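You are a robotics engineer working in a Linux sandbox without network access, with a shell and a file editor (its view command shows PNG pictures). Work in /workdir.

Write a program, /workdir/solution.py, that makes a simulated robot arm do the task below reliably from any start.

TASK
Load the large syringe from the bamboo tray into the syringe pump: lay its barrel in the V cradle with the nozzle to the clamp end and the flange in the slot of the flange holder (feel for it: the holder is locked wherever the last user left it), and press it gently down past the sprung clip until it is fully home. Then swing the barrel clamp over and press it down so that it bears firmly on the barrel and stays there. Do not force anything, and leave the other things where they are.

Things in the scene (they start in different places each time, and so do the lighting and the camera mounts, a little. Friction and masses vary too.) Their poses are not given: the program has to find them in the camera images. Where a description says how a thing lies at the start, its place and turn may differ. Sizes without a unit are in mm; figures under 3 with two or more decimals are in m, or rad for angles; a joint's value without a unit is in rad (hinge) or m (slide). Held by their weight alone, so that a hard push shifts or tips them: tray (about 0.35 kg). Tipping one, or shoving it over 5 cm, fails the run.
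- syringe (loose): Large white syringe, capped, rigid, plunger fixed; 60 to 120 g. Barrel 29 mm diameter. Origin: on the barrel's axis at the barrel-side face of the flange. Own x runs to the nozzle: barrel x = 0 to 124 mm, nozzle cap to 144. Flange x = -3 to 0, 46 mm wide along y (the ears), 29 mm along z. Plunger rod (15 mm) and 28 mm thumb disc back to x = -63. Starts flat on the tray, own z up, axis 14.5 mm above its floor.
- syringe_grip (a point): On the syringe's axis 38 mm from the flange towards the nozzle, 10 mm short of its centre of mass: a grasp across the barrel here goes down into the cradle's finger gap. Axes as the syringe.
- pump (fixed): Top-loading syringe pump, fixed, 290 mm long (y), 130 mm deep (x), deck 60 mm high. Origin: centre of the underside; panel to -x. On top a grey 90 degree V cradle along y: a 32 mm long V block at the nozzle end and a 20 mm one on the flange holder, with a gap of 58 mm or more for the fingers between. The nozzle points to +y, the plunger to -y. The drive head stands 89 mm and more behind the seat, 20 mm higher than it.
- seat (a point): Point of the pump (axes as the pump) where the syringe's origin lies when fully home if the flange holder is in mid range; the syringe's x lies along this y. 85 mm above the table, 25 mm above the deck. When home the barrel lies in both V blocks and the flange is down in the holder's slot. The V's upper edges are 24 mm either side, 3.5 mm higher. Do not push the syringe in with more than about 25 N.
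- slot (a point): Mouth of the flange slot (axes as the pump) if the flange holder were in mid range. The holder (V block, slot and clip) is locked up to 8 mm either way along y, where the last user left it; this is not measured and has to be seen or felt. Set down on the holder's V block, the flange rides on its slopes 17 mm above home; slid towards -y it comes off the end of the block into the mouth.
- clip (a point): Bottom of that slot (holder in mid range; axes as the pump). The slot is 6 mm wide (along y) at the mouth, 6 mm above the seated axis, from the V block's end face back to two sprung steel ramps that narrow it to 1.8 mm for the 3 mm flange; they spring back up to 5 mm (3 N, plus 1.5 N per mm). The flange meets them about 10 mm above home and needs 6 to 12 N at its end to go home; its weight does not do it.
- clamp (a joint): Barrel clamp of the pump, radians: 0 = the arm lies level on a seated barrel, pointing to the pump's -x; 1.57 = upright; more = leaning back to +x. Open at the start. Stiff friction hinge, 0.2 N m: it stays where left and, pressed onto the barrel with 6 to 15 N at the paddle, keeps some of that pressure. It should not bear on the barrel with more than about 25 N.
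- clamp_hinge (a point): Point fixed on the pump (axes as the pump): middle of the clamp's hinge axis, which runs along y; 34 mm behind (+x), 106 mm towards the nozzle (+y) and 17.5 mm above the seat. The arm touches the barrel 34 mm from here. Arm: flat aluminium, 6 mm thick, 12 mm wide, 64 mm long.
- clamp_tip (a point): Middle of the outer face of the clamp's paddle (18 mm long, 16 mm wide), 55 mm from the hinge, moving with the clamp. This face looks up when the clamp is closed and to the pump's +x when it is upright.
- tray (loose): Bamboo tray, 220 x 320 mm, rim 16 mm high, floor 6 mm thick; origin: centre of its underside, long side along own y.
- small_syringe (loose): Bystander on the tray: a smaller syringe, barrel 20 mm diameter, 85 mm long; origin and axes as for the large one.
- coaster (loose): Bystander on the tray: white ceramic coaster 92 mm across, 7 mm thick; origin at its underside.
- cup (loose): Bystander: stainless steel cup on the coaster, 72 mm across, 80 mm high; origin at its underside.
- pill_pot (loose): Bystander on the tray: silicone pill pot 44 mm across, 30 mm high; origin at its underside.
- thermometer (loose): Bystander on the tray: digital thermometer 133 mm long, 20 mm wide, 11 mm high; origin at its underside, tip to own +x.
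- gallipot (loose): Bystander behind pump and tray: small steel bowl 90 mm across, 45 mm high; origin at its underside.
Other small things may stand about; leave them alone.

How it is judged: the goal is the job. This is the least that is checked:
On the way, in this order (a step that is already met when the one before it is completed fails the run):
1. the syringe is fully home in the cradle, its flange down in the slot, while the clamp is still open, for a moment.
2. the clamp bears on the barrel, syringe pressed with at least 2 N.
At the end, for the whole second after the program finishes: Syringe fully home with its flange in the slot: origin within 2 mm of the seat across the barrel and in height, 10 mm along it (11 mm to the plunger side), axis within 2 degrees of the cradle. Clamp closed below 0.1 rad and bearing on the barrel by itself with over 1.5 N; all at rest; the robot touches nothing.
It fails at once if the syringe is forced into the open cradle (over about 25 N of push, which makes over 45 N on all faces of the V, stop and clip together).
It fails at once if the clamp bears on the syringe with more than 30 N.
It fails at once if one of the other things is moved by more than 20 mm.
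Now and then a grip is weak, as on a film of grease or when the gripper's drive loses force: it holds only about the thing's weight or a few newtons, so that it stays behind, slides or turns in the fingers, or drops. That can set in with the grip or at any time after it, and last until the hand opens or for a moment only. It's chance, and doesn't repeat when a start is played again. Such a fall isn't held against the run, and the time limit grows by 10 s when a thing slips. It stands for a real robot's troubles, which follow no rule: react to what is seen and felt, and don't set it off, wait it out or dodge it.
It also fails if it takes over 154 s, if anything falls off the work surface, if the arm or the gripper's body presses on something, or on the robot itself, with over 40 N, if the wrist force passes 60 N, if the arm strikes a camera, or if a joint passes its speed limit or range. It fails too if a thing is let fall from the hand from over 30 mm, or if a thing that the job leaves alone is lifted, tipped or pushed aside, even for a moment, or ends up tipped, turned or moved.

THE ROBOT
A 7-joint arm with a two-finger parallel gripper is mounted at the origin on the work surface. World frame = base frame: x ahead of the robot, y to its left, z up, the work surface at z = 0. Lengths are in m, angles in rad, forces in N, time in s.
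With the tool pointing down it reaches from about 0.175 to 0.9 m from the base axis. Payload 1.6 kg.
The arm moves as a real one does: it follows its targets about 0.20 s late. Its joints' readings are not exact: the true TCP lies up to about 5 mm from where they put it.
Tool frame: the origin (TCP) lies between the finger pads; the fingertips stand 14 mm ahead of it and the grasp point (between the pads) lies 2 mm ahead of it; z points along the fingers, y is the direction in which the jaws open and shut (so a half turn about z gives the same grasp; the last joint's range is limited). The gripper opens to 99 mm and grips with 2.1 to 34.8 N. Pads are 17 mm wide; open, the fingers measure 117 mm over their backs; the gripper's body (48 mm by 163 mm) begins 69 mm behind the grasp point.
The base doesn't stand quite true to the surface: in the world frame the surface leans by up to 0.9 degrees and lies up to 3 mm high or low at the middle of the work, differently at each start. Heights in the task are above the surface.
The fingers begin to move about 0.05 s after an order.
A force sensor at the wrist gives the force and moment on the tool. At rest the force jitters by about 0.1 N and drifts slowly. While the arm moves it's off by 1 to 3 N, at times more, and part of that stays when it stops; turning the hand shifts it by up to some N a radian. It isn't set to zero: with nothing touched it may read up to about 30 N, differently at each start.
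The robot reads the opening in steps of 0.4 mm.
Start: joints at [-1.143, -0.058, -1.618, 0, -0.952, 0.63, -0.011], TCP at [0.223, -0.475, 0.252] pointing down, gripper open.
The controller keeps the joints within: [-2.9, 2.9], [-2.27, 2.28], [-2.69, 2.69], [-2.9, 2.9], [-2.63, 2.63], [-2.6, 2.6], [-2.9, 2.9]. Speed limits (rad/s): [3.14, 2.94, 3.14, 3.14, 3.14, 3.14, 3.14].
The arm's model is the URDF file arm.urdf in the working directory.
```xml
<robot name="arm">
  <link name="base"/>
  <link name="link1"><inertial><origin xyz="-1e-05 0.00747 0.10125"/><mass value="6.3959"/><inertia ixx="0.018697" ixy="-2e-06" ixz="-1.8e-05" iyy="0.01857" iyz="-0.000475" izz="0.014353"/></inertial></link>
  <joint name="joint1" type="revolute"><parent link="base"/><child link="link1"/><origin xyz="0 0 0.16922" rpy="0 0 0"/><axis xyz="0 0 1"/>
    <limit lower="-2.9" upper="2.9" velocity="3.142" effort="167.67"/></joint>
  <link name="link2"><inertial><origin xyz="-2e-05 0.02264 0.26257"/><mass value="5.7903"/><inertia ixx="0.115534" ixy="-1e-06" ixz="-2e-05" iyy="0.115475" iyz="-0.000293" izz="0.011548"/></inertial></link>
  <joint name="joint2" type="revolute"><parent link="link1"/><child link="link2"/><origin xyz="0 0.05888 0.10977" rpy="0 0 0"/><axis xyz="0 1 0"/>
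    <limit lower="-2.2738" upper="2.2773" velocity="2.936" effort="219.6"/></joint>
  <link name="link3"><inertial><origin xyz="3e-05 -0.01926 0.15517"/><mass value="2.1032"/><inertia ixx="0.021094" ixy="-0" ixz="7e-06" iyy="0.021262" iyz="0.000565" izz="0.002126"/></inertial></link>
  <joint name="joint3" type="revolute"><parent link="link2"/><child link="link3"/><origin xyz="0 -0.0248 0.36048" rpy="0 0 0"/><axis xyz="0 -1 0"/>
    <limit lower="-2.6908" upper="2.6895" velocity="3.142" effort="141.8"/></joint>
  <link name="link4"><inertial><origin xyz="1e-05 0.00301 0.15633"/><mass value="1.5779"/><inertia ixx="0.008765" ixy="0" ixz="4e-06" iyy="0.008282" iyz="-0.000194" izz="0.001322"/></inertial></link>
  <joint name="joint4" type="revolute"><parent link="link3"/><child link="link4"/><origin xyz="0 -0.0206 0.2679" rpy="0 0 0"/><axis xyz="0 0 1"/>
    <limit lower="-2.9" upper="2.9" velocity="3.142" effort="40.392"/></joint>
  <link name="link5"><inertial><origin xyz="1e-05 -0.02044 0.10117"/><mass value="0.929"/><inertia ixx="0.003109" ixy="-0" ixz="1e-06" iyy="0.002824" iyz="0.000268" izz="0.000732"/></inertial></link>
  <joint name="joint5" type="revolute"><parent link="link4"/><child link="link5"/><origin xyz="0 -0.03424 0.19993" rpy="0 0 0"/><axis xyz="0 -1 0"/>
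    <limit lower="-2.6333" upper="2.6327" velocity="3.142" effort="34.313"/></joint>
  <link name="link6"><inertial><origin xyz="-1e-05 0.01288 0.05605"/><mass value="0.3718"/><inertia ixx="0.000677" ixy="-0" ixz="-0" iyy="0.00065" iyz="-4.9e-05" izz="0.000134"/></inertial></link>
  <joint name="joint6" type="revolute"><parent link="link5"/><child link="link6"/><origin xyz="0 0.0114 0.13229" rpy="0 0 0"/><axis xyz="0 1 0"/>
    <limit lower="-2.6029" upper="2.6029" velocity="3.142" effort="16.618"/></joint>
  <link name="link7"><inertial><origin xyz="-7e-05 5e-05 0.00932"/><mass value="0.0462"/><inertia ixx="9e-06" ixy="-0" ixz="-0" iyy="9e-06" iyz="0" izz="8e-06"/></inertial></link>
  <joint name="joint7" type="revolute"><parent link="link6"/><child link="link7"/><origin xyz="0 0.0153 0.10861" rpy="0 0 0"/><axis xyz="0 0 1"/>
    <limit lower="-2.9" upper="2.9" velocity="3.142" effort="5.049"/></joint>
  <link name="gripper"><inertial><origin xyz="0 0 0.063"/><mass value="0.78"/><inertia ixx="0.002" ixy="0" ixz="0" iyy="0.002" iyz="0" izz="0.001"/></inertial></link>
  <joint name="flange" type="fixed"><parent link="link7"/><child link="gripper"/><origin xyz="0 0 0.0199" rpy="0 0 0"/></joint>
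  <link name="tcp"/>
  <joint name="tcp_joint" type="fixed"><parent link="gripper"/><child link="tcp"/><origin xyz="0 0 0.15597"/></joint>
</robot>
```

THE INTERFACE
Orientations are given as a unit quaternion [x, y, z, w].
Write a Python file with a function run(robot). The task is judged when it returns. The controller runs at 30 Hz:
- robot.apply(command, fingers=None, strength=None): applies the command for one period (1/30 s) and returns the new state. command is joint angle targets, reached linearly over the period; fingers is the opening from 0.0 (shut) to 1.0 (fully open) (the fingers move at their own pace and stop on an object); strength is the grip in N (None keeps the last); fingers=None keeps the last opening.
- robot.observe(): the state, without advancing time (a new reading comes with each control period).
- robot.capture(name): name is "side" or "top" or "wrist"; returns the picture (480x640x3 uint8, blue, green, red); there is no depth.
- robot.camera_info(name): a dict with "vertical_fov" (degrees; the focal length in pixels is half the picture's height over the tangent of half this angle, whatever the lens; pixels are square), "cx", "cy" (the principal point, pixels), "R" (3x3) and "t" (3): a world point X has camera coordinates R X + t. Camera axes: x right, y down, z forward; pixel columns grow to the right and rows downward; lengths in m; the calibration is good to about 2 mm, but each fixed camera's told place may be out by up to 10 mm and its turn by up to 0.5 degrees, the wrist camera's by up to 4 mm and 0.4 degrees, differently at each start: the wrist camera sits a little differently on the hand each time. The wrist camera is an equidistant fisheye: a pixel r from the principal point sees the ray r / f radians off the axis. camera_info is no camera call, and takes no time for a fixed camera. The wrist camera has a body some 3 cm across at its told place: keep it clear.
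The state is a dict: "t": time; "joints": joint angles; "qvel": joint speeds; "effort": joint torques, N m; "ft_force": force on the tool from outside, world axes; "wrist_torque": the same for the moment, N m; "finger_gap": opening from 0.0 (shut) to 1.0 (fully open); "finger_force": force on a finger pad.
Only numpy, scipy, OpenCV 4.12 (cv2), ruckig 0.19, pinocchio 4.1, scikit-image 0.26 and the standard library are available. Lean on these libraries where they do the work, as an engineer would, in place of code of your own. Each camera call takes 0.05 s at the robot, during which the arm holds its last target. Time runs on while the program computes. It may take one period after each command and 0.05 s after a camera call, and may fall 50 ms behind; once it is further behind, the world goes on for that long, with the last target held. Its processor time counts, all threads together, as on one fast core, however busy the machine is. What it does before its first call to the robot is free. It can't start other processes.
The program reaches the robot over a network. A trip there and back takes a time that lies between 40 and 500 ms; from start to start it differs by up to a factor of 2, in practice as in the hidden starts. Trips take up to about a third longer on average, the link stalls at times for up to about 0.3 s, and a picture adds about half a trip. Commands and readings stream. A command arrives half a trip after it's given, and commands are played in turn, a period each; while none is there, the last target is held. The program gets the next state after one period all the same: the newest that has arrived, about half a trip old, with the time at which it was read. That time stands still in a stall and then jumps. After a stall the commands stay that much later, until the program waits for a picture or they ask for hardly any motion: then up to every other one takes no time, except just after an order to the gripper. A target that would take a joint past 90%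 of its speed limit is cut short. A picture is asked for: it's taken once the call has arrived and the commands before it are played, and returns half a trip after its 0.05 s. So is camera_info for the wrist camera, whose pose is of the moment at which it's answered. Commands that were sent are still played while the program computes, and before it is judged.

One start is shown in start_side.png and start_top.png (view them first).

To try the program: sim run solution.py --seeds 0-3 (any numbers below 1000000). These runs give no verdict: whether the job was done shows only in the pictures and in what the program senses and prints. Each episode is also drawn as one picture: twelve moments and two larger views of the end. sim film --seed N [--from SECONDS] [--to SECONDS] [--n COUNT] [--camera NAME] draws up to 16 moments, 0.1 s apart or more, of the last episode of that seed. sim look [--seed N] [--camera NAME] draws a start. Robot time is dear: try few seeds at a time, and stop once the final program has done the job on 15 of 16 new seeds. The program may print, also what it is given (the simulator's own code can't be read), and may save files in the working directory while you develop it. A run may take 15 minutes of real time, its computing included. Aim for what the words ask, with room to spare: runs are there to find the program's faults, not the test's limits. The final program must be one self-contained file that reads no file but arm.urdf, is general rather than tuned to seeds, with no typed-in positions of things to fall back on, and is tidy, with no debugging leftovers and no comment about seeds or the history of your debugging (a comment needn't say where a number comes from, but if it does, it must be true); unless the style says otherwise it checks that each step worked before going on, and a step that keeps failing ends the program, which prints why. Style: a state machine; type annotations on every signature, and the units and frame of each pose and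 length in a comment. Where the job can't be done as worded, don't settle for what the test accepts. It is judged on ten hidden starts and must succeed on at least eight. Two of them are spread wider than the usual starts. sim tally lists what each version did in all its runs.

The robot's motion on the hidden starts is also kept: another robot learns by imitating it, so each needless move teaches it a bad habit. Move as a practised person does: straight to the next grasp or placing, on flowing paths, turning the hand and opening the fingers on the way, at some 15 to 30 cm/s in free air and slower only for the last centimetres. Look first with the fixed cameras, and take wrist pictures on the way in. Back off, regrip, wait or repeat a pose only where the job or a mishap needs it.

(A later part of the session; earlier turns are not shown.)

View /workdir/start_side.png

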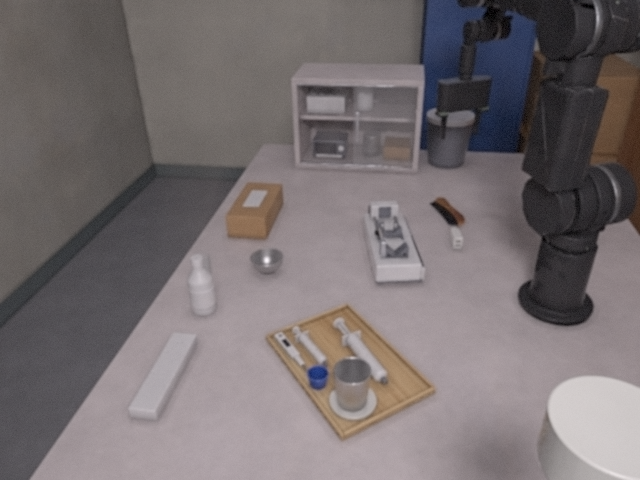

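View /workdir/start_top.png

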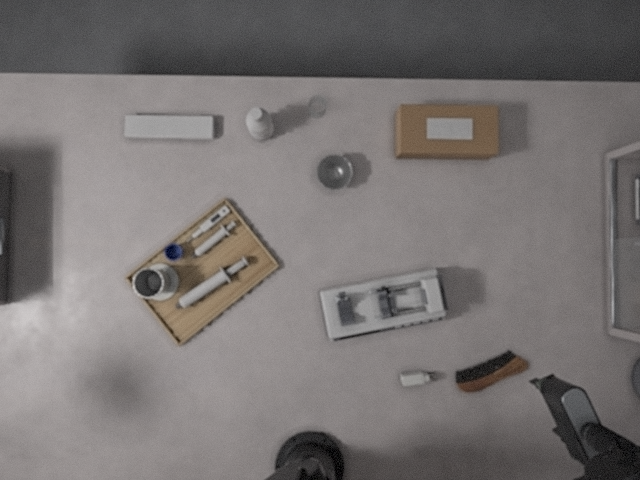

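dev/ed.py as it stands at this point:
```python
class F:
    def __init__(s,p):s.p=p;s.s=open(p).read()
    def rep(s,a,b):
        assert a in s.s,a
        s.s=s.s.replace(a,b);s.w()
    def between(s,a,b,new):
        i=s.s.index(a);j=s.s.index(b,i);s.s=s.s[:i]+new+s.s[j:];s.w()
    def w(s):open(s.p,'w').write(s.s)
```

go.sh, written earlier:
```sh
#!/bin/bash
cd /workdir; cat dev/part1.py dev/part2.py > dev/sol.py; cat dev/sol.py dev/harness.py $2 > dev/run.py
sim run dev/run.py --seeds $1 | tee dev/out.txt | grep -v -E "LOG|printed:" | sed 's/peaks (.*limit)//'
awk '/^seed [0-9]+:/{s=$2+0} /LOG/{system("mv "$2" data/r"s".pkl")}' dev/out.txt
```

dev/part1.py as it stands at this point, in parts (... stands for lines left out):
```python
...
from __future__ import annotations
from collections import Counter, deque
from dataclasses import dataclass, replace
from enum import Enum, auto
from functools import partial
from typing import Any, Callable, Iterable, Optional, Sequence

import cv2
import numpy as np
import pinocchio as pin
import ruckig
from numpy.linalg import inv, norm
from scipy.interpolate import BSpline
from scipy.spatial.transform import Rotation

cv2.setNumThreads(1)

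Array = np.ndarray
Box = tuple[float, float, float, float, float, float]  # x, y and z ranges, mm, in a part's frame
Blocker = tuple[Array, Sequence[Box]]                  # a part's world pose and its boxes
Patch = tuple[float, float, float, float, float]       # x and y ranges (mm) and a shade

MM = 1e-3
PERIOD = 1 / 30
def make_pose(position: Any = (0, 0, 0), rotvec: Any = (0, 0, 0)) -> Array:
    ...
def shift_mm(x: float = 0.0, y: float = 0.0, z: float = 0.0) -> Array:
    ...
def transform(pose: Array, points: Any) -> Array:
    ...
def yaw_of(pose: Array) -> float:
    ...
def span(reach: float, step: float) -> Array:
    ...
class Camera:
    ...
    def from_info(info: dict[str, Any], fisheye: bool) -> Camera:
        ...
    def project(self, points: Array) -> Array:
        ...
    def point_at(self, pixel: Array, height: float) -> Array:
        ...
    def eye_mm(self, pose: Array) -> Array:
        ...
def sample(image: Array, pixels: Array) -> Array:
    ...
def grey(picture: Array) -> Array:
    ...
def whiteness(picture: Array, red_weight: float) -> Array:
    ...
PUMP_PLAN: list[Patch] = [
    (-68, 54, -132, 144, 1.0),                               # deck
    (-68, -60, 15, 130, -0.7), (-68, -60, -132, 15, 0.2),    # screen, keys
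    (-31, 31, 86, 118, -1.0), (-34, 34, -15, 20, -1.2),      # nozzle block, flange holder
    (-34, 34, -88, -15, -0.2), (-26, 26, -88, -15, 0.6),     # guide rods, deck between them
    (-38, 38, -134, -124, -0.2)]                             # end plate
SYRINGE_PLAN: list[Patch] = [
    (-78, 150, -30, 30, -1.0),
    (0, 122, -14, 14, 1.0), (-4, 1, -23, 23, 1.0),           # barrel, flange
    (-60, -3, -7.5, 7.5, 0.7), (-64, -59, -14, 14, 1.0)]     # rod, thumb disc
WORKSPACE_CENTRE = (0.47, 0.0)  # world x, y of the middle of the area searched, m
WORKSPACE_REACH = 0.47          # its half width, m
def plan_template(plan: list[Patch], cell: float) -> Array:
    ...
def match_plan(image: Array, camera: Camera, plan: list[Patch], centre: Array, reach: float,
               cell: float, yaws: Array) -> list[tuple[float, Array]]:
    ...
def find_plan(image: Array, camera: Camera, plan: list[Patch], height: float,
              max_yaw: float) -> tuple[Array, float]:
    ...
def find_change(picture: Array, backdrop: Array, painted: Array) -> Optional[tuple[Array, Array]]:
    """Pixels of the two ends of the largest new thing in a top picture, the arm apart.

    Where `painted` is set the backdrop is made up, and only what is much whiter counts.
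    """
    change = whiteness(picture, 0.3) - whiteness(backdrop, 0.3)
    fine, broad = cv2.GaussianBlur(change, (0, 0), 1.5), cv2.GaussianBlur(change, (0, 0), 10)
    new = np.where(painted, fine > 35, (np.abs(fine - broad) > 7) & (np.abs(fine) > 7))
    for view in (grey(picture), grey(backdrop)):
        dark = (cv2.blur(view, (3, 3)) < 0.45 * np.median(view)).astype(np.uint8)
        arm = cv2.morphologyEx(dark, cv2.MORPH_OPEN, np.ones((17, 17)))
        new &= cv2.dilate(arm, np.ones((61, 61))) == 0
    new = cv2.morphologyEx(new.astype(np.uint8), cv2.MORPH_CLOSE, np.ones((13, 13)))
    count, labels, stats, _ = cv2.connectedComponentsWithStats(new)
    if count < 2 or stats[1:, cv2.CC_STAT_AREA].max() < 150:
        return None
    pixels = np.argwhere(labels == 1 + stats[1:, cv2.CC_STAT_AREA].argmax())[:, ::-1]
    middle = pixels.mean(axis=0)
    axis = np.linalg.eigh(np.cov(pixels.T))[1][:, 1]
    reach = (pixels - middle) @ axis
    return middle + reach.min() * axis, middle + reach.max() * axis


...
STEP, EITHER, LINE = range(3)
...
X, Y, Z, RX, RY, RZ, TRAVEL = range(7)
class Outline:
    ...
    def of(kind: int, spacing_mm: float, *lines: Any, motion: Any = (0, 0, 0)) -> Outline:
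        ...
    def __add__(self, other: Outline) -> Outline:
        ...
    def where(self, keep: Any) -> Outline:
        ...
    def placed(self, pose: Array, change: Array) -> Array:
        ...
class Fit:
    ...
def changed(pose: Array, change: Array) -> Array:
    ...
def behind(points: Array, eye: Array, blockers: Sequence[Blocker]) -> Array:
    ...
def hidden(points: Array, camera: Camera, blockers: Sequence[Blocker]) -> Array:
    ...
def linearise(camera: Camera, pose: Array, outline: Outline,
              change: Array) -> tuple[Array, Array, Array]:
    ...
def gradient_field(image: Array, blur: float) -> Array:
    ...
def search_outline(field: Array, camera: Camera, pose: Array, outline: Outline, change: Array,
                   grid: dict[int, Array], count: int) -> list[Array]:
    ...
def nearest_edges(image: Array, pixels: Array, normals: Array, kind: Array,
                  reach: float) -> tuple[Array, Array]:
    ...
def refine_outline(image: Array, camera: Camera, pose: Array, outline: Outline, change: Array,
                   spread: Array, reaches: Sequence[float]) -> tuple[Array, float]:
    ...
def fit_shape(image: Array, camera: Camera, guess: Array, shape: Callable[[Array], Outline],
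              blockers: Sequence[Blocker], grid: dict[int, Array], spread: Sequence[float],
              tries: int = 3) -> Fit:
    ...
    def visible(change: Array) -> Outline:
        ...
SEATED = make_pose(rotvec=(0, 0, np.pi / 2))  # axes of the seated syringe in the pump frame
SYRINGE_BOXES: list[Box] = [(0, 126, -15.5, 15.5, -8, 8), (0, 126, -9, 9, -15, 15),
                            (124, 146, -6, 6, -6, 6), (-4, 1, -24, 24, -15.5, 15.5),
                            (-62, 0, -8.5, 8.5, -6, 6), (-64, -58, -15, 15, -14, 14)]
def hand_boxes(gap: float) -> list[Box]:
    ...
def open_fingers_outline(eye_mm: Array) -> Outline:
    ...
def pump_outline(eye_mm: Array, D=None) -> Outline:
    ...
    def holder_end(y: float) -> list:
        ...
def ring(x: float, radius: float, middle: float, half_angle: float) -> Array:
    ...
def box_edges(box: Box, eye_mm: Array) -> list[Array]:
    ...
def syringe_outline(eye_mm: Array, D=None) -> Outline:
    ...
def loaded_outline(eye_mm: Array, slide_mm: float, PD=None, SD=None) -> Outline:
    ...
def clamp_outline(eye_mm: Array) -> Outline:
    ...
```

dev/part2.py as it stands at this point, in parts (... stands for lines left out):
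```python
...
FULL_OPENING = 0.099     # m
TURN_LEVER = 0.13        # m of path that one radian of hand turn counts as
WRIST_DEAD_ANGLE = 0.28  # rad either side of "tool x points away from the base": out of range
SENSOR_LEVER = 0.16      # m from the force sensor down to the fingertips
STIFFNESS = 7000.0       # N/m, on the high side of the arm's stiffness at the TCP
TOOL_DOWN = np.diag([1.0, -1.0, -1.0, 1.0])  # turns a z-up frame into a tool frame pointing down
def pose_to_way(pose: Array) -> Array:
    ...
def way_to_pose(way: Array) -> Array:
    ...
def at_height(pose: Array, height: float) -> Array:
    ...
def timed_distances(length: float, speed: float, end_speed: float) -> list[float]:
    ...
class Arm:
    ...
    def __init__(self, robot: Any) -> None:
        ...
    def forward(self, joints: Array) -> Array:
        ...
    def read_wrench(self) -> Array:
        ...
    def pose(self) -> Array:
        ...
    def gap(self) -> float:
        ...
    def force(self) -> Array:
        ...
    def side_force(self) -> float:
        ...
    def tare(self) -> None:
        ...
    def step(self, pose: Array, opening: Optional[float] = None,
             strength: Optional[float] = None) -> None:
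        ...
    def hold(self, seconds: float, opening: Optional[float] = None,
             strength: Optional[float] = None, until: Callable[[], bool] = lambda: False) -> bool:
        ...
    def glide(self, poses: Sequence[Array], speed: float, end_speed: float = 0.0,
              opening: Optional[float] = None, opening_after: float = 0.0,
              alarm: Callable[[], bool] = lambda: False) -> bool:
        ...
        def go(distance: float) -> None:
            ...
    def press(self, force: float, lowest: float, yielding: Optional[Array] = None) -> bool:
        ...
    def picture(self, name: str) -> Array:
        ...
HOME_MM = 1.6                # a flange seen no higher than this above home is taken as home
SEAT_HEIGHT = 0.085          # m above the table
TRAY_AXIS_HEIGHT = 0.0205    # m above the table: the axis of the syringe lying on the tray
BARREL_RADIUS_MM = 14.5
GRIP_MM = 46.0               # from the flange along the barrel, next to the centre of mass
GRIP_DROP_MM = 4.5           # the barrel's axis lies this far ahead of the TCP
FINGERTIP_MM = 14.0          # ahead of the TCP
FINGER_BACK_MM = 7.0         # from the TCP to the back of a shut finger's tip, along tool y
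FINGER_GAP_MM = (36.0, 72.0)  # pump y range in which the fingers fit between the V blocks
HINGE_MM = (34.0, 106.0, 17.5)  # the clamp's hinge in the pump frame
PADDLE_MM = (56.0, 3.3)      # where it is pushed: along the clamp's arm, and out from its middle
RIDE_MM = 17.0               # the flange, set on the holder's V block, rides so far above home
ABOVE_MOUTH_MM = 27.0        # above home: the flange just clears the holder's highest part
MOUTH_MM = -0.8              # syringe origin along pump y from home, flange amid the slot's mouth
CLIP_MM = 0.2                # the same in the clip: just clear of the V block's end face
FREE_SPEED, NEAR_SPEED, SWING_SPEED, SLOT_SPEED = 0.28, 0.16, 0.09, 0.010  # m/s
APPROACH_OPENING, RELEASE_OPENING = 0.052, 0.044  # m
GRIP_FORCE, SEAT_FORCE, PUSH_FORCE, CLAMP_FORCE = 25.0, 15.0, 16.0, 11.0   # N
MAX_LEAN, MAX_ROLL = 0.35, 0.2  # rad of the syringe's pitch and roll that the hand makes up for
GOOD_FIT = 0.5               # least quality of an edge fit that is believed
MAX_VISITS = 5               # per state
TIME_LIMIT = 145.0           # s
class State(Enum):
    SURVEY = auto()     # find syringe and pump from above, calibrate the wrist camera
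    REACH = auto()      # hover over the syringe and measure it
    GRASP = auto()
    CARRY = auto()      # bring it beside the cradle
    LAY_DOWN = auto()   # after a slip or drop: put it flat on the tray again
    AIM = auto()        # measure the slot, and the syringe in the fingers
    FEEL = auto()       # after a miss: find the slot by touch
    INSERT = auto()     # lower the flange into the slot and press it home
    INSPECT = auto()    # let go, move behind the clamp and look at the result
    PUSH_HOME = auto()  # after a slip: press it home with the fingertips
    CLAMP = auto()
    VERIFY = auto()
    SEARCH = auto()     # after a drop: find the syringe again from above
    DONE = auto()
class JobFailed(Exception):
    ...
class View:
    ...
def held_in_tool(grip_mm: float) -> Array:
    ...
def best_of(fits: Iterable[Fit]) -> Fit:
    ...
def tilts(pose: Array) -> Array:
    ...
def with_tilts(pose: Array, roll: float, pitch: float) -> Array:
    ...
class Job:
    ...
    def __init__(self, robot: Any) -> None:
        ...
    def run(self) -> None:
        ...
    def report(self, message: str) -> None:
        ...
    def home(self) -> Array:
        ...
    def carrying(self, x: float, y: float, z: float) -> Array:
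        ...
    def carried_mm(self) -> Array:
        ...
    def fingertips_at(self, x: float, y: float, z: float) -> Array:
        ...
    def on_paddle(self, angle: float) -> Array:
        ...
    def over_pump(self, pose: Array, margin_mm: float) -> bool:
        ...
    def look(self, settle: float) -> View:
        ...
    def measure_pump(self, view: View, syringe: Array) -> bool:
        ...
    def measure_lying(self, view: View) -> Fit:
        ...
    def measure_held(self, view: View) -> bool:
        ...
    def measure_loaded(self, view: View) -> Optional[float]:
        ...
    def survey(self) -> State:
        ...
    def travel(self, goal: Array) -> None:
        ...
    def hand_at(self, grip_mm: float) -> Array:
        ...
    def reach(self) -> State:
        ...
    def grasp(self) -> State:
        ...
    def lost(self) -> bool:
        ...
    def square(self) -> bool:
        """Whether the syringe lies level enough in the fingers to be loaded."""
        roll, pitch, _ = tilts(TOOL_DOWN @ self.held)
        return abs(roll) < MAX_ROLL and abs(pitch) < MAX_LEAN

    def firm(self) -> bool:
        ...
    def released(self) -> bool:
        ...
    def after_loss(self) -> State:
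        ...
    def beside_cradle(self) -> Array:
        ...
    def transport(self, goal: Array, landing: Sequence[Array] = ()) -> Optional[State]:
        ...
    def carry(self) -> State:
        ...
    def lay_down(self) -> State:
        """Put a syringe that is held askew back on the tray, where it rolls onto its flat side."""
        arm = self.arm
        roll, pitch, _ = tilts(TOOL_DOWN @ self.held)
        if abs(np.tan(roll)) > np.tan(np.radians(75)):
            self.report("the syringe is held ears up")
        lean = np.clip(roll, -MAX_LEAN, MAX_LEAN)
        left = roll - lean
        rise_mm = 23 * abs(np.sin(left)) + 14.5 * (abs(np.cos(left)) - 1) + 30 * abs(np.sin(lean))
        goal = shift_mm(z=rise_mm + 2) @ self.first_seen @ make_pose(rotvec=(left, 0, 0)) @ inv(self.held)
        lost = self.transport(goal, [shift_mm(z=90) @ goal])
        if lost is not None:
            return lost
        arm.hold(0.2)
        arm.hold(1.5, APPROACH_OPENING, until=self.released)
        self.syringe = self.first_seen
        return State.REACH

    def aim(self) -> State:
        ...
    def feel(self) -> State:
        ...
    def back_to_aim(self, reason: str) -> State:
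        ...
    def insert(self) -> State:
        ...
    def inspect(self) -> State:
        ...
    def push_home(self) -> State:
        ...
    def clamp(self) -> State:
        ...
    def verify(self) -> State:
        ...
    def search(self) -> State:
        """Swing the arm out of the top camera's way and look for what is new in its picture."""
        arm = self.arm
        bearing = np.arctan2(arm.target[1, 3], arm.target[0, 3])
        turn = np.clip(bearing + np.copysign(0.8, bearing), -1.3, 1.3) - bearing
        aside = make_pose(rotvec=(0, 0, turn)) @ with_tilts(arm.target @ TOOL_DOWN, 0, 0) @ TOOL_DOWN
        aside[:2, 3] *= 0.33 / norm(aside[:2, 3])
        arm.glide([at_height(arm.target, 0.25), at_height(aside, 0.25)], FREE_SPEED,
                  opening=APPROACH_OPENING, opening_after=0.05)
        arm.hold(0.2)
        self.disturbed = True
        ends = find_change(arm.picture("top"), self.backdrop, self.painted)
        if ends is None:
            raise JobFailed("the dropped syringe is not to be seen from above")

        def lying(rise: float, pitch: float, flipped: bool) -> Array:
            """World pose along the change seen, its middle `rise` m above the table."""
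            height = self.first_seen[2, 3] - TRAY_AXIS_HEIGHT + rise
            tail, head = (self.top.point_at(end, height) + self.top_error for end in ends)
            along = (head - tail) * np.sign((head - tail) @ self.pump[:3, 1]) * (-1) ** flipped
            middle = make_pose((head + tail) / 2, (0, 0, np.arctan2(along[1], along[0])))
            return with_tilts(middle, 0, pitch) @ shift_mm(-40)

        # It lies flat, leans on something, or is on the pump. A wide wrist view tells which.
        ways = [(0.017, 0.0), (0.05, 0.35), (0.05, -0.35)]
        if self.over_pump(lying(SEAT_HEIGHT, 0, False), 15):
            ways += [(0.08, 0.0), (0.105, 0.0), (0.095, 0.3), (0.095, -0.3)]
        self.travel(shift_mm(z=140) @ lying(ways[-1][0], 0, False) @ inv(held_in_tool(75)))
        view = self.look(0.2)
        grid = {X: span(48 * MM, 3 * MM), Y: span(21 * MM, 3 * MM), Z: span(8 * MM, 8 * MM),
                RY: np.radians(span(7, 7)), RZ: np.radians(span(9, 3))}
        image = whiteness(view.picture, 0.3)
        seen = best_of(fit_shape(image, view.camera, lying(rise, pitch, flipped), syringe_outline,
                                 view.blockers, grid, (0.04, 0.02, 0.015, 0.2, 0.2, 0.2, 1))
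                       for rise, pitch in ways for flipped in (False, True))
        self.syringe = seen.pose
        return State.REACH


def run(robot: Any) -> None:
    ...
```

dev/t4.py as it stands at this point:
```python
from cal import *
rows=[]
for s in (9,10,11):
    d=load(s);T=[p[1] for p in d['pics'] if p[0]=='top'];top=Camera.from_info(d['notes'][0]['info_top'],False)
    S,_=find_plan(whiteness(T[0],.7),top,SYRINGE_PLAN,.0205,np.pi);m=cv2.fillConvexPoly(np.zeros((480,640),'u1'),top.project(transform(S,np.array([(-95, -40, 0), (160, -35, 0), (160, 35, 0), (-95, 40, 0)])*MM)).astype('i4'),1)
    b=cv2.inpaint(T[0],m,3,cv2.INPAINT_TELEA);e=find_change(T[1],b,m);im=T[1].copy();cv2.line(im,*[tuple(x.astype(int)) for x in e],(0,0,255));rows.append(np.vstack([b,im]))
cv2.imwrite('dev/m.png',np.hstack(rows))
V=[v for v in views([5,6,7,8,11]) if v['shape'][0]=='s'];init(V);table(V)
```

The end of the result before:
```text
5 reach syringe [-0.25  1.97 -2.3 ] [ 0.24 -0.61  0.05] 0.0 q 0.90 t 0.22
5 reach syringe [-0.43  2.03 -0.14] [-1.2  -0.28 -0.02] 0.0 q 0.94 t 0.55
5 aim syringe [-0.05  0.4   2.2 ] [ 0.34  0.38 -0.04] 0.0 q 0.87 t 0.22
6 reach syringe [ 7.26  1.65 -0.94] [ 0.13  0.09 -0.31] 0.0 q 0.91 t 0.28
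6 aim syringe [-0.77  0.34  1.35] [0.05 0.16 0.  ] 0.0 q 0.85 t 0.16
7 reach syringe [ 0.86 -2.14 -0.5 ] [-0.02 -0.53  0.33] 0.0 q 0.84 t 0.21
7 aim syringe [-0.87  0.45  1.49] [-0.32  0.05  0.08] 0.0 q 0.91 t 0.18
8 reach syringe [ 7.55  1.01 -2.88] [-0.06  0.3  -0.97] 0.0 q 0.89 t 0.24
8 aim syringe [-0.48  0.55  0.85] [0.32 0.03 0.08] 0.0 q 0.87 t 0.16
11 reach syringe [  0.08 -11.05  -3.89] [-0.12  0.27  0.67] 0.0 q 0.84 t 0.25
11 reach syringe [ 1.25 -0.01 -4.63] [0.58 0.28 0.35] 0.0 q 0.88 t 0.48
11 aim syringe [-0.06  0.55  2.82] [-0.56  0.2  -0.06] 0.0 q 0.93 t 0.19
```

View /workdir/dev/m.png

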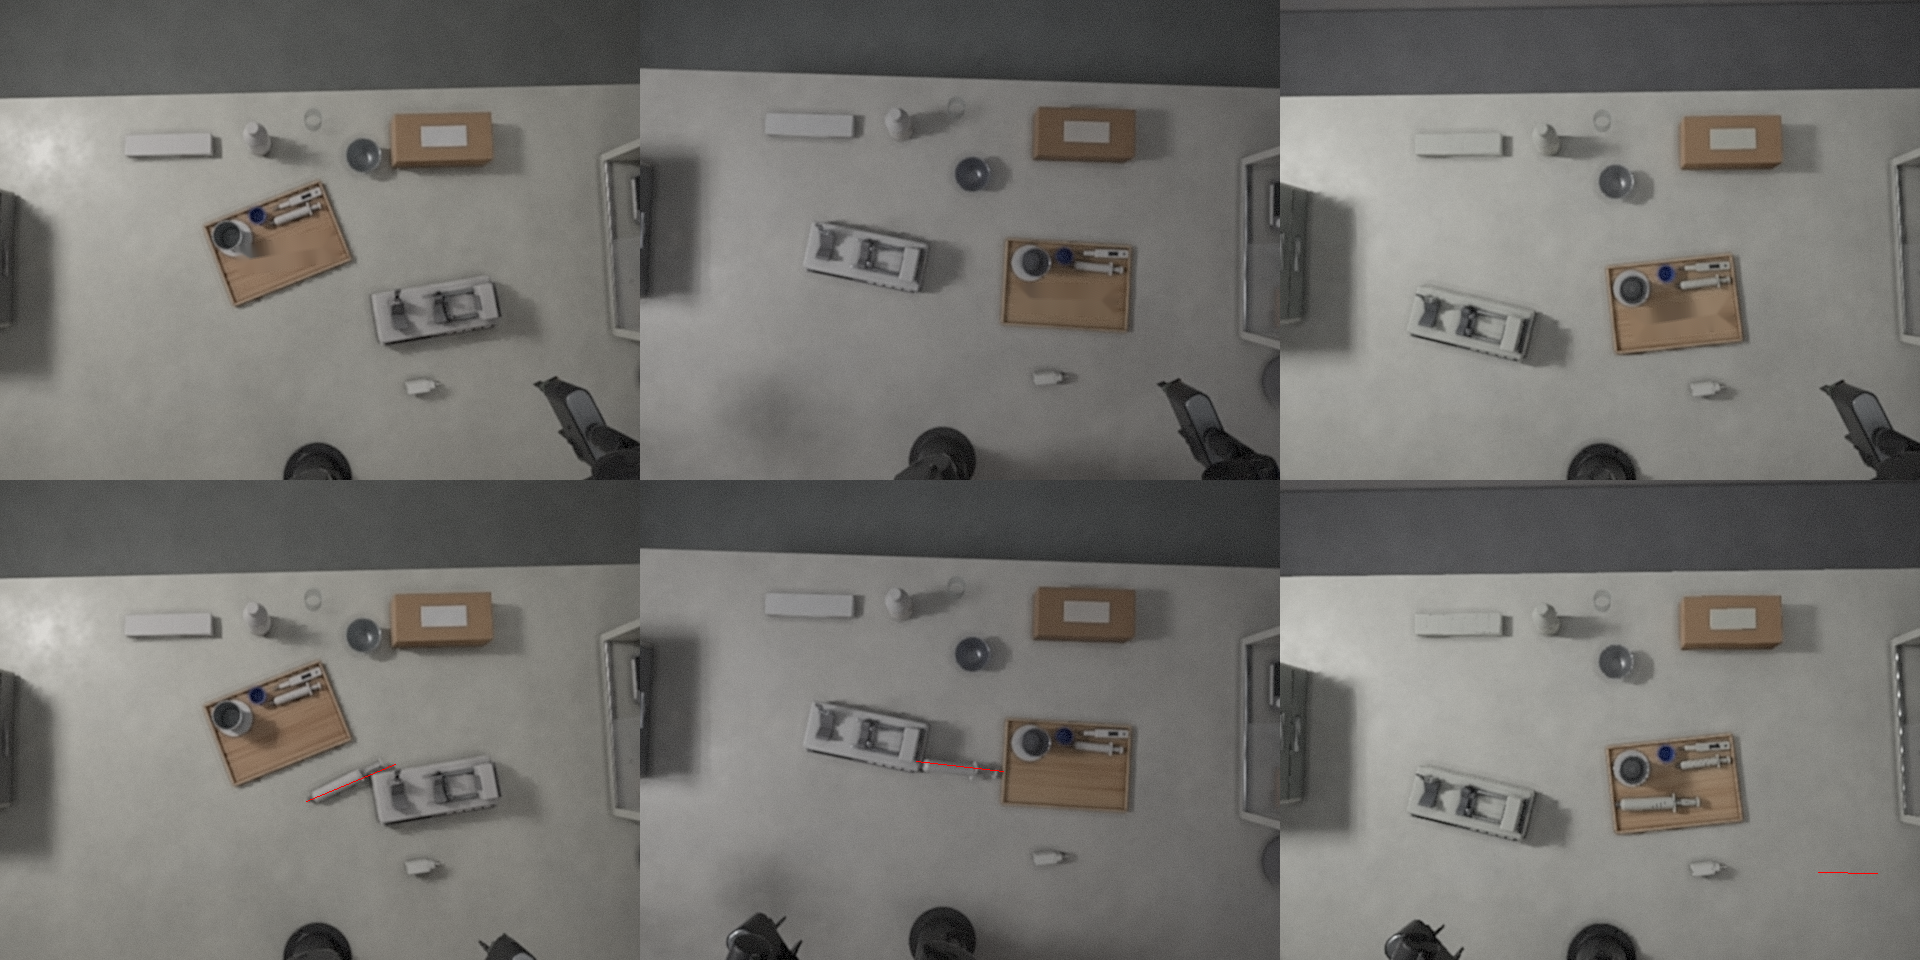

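```bash
cd /workdir; python - <<'E'
import sys,re;sys.path.insert(0,'dev')
from ed import F
f=F('dev/part1.py')
f.between("    for view in (grey(picture)","    new = cv2.morph",'''    for view in (grey(picture), grey(backdrop)):  # the arm: dark, and comes in over the border
        dark = cv2.blur(view, (3, 3)) < 0.55 * np.median(view)
        arm = dark & ~clear_border(dark)
        new &= cv2.dilate(arm.astype(np.uint8), np.ones((35, 35))) == 0
''')
f.rep("import Rotation\n","import Rotation\nfrom skimage.segmentation import clear_border\n")
f=F('dev/part2.py')
f.rep("Y: span(21 * MM, 3 * MM)","Y: span(27 * MM, 3 * MM)")
f.between("        roll, pitch, _ = tilts(TOOL_DOWN @ self.held)\n        if abs(np.tan","        lost = self.transport",'''        roll = tilts(TOOL_DOWN @ self.held)[0]
        lean = np.clip(roll, -MAX_LEAN, MAX_LEAN)  # how far the hand rolls it back, rad
        if abs(roll) > 1.2:  # ears up: lean far enough to tip it, towards the robot's open side
            lean = -np.copysign(2 * MAX_LEAN, self.first_seen[:3, 1] @ self.first_seen[:3, 3])
        left = roll - lean
        ear_mm = 23 * abs(np.sin(left)) + BARREL_RADIUS_MM * abs(np.cos(left))
        finger_mm = 36 * abs(np.sin(lean)) + 11 * np.cos(lean)
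        goal = (shift_mm(z=max(ear_mm, finger_mm) - BARREL_RADIUS_MM + 3) @ self.first_seen
                @ make_pose(rotvec=(left, 0, 0)) @ inv(self.held))
''')
E
cat dev/part1.py dev/part2.py > dev/sol.py; sed -i "/^V=/d; s/im=T\[1\].copy()/print(e);im=T[1].copy()/" dev/t4.py; python dev/t4.py; dev/go.sh 9-10 dev/inj_drop.py | grep -v -E "syringe q 0\.[0-3]"
```

```text
(array([395.01, 284.61]), array([306.51, 321.23]))
(array([363.32, 291.35]), array([276.71, 281.01]))
(array([417.06, 323.43]), array([335.9 , 324.74]))
seed 9: ran (44.13 s, 1.43 s of it while the program computed)
  : {'wrist_N': 19.28, 'joint_speed': 0.27}
          fit survey open_fingers q 0.81 [-0.5 -1.6  2. ] [ 0.  -0.   0.1] 0.0 0.03s
          fit reach syringe q 0.87 [-0.3 12.4 -1.8] [0.1 0.4 0.2] 0.0 0.07s
          injected at 44
     10.2 s  the syringe slipped out of the fingers
          fit search syringe q 0.89 [  3.5 -12.9  -1.3] [ 1.9 -0.4  2.5] 0.0 0.15s
          fit search syringe q 0.52 [  3.1 -10.1 -23.2] [ 0.  -1.3  2.7] 0.0 0.12s
          fit search syringe q 0.41 [-43.    8.  -15.6] [ 9.5  6.  -0.4] 0.0 0.13s
          fit search syringe q 0.48 [ 2.3 -0.8 -4.2] [0.5 2.7 2.4] 0.0 0.13s
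          fit reach syringe q 0.95 [0.5 0.6 0.9] [ 1.2  0.3 -0.1] 0.0 0.08s
          fit reach syringe q 0.80 [0.4 1.1 0.7] [-10.    0.2  -0.2] 0.0 0.07s
          fit reach syringe q 0.74 [0.6 0.2 1.4] [ 6.9  0.6 -0. ] 0.0 0.06s
          fit reach syringe q 0.73 [ 0.5  0.8 -1.3] [-4.1 -1.1  0.2] 0.0 0.06s
          fit reach syringe q 0.77 [ 0.6 -0.1  1.5] [ 3.8  0.7 -0. ] 0.0 0.08s
          fit reach syringe q 0.76 [ 0.5  0.2 -0.6] [ 2.4 -0.1  0.7] 0.0 0.06s
          fit aim syringe q 0.92 [0.3 0.5 2. ] [-0.3  0.5 -0. ] 0.0 0.04s
          fit aim pump q 0.74 [3.5 4.4 2.8] [-0.3  0.3  1.9] -7.2 0.15s
     33.3 s  pressed with 14 N, +0.4 mm from where home was seen
          fit inspect loaded q 0.80 [-1.4  1.3  0.7] [-0.   0.2 -0. ] 0.0 0.07s
     36.5 s  the syringe is home, flange seen +0.0 mm high
     40.5 s  clamp pressed with 12 N, -0.4 mm from level
          fit verify loaded q 0.69 [ 1.2 -1.3 -0.1] [-0.1  0.   0. ] 0.5 0.07s
          fit verify clamp q 0.73 [ 0.7 -0.4 -0.3] [ 0.   2.  -0.1] 0.0 0.02s
     42.5 s  done: syringe home, clamp closed at 0.04 rad
          states survey reach grasp carry search reach grasp carry aim insert inspect clamp verify
seed 10: ran (44.66 s, 1.63 s of it while the program computed)
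  : {'wrist_N': 16.46, 'joint_speed': 0.3}
          fit survey open_fingers q 0.81 [2.  2.5 5.3] [-0.1  0.  -0.1] 0.0 0.04s
          fit reach syringe q 0.86 [-1.6 -2.8  0.7] [-0.1 -0.  -0.2] 0.0 0.06s
          injected at 54
      9.2 s  the syringe slipped out of the fingers
          fit search syringe q 0.78 [7.3 7.6 9.5] [-19.1 -10.8  -2.7] 0.0 0.14s
          fit search syringe q 0.44 [ 3.3  9.7 -5.6] [  1.6 -12.2   0.8] 0.0 0.13s
          fit search syringe q 0.79 [  0.6  10.9 -10.6] [-18.6   9.    0.6] 0.0 0.11s
          fit reach syringe q 0.75 [ 0.8  0.5 -0.9] [-6.2 -0.4  0.5] 0.0 0.07s
          fit reach syringe q 0.68 [ 2.3 -2.2 -5.9] [-5.6 -3.   1.8] 0.0 0.07s
          fit reach syringe q 0.74 [ 2.2  3.2 -4.4] [ 8.4 -2.5 -0.6] 0.0 0.07s
          fit reach syringe q 0.68 [ 4.4 -9.8 -6.1] [ 0.7 -3.3  7.1] 0.0 0.06s
          fit reach syringe q 0.72 [ 0.2 -0.3  0.9] [-3.2 -0.3  0.2] 0.0 0.06s
          fit reach syringe q 0.49 [ 1.7 13.4 -0.1] [-2.5  0.3 10.3] 0.0 0.06s
          fit aim syringe q 0.59 [-0.1  0.1  2.9] [-0.8  1.   0.4] 0.0 0.04s
          fit aim syringe q 0.61 [ 0.4  0.1 -6.7] [ -0.8 -11.1   0.3] 0.0 0.04s
          fit aim syringe q 0.60 [ 1.2  0.3 12.3] [-0.9 10.6 -0.1] 0.0 0.04s
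          fit aim syringe q 0.41 [5.7 1.9 6.7] [ 0.2 13.4  1.3] 0.0 0.03s
          fit aim pump q 0.89 [-7.   4.2  3.2] [0.2 0.5 0.4] -3.1 0.15s
     33.6 s  pressed with 14 N, +1.1 mm from where home was seen
          fit inspect loaded q 0.77 [-1.8  0.5  0.2] [ 0.   0.1 -0.1] 1.1 0.07s
     36.8 s  the syringe is home, flange seen +1.1 mm high
     41.0 s  clamp pressed with 10 N, +0.3 mm from level
          fit verify loaded q 0.73 [ 1.5 -0.8  0.7] [ 0.  0. -0.] 0.5 0.07s
          fit verify clamp q 0.74 [ 0.2  0.  -0.1] [-0.  1. -0.] 0.0 0.02s
     43.1 s  done: syringe home, clamp closed at 0.02 rad
          states survey reach grasp carry search reach grasp carry aim insert inspect clamp verify
seed 9 drawn, picture: /workdir/pics/film_32_9.png
seed 10 drawn, picture: /workdir/pics/film_32_10.png
2 run
```

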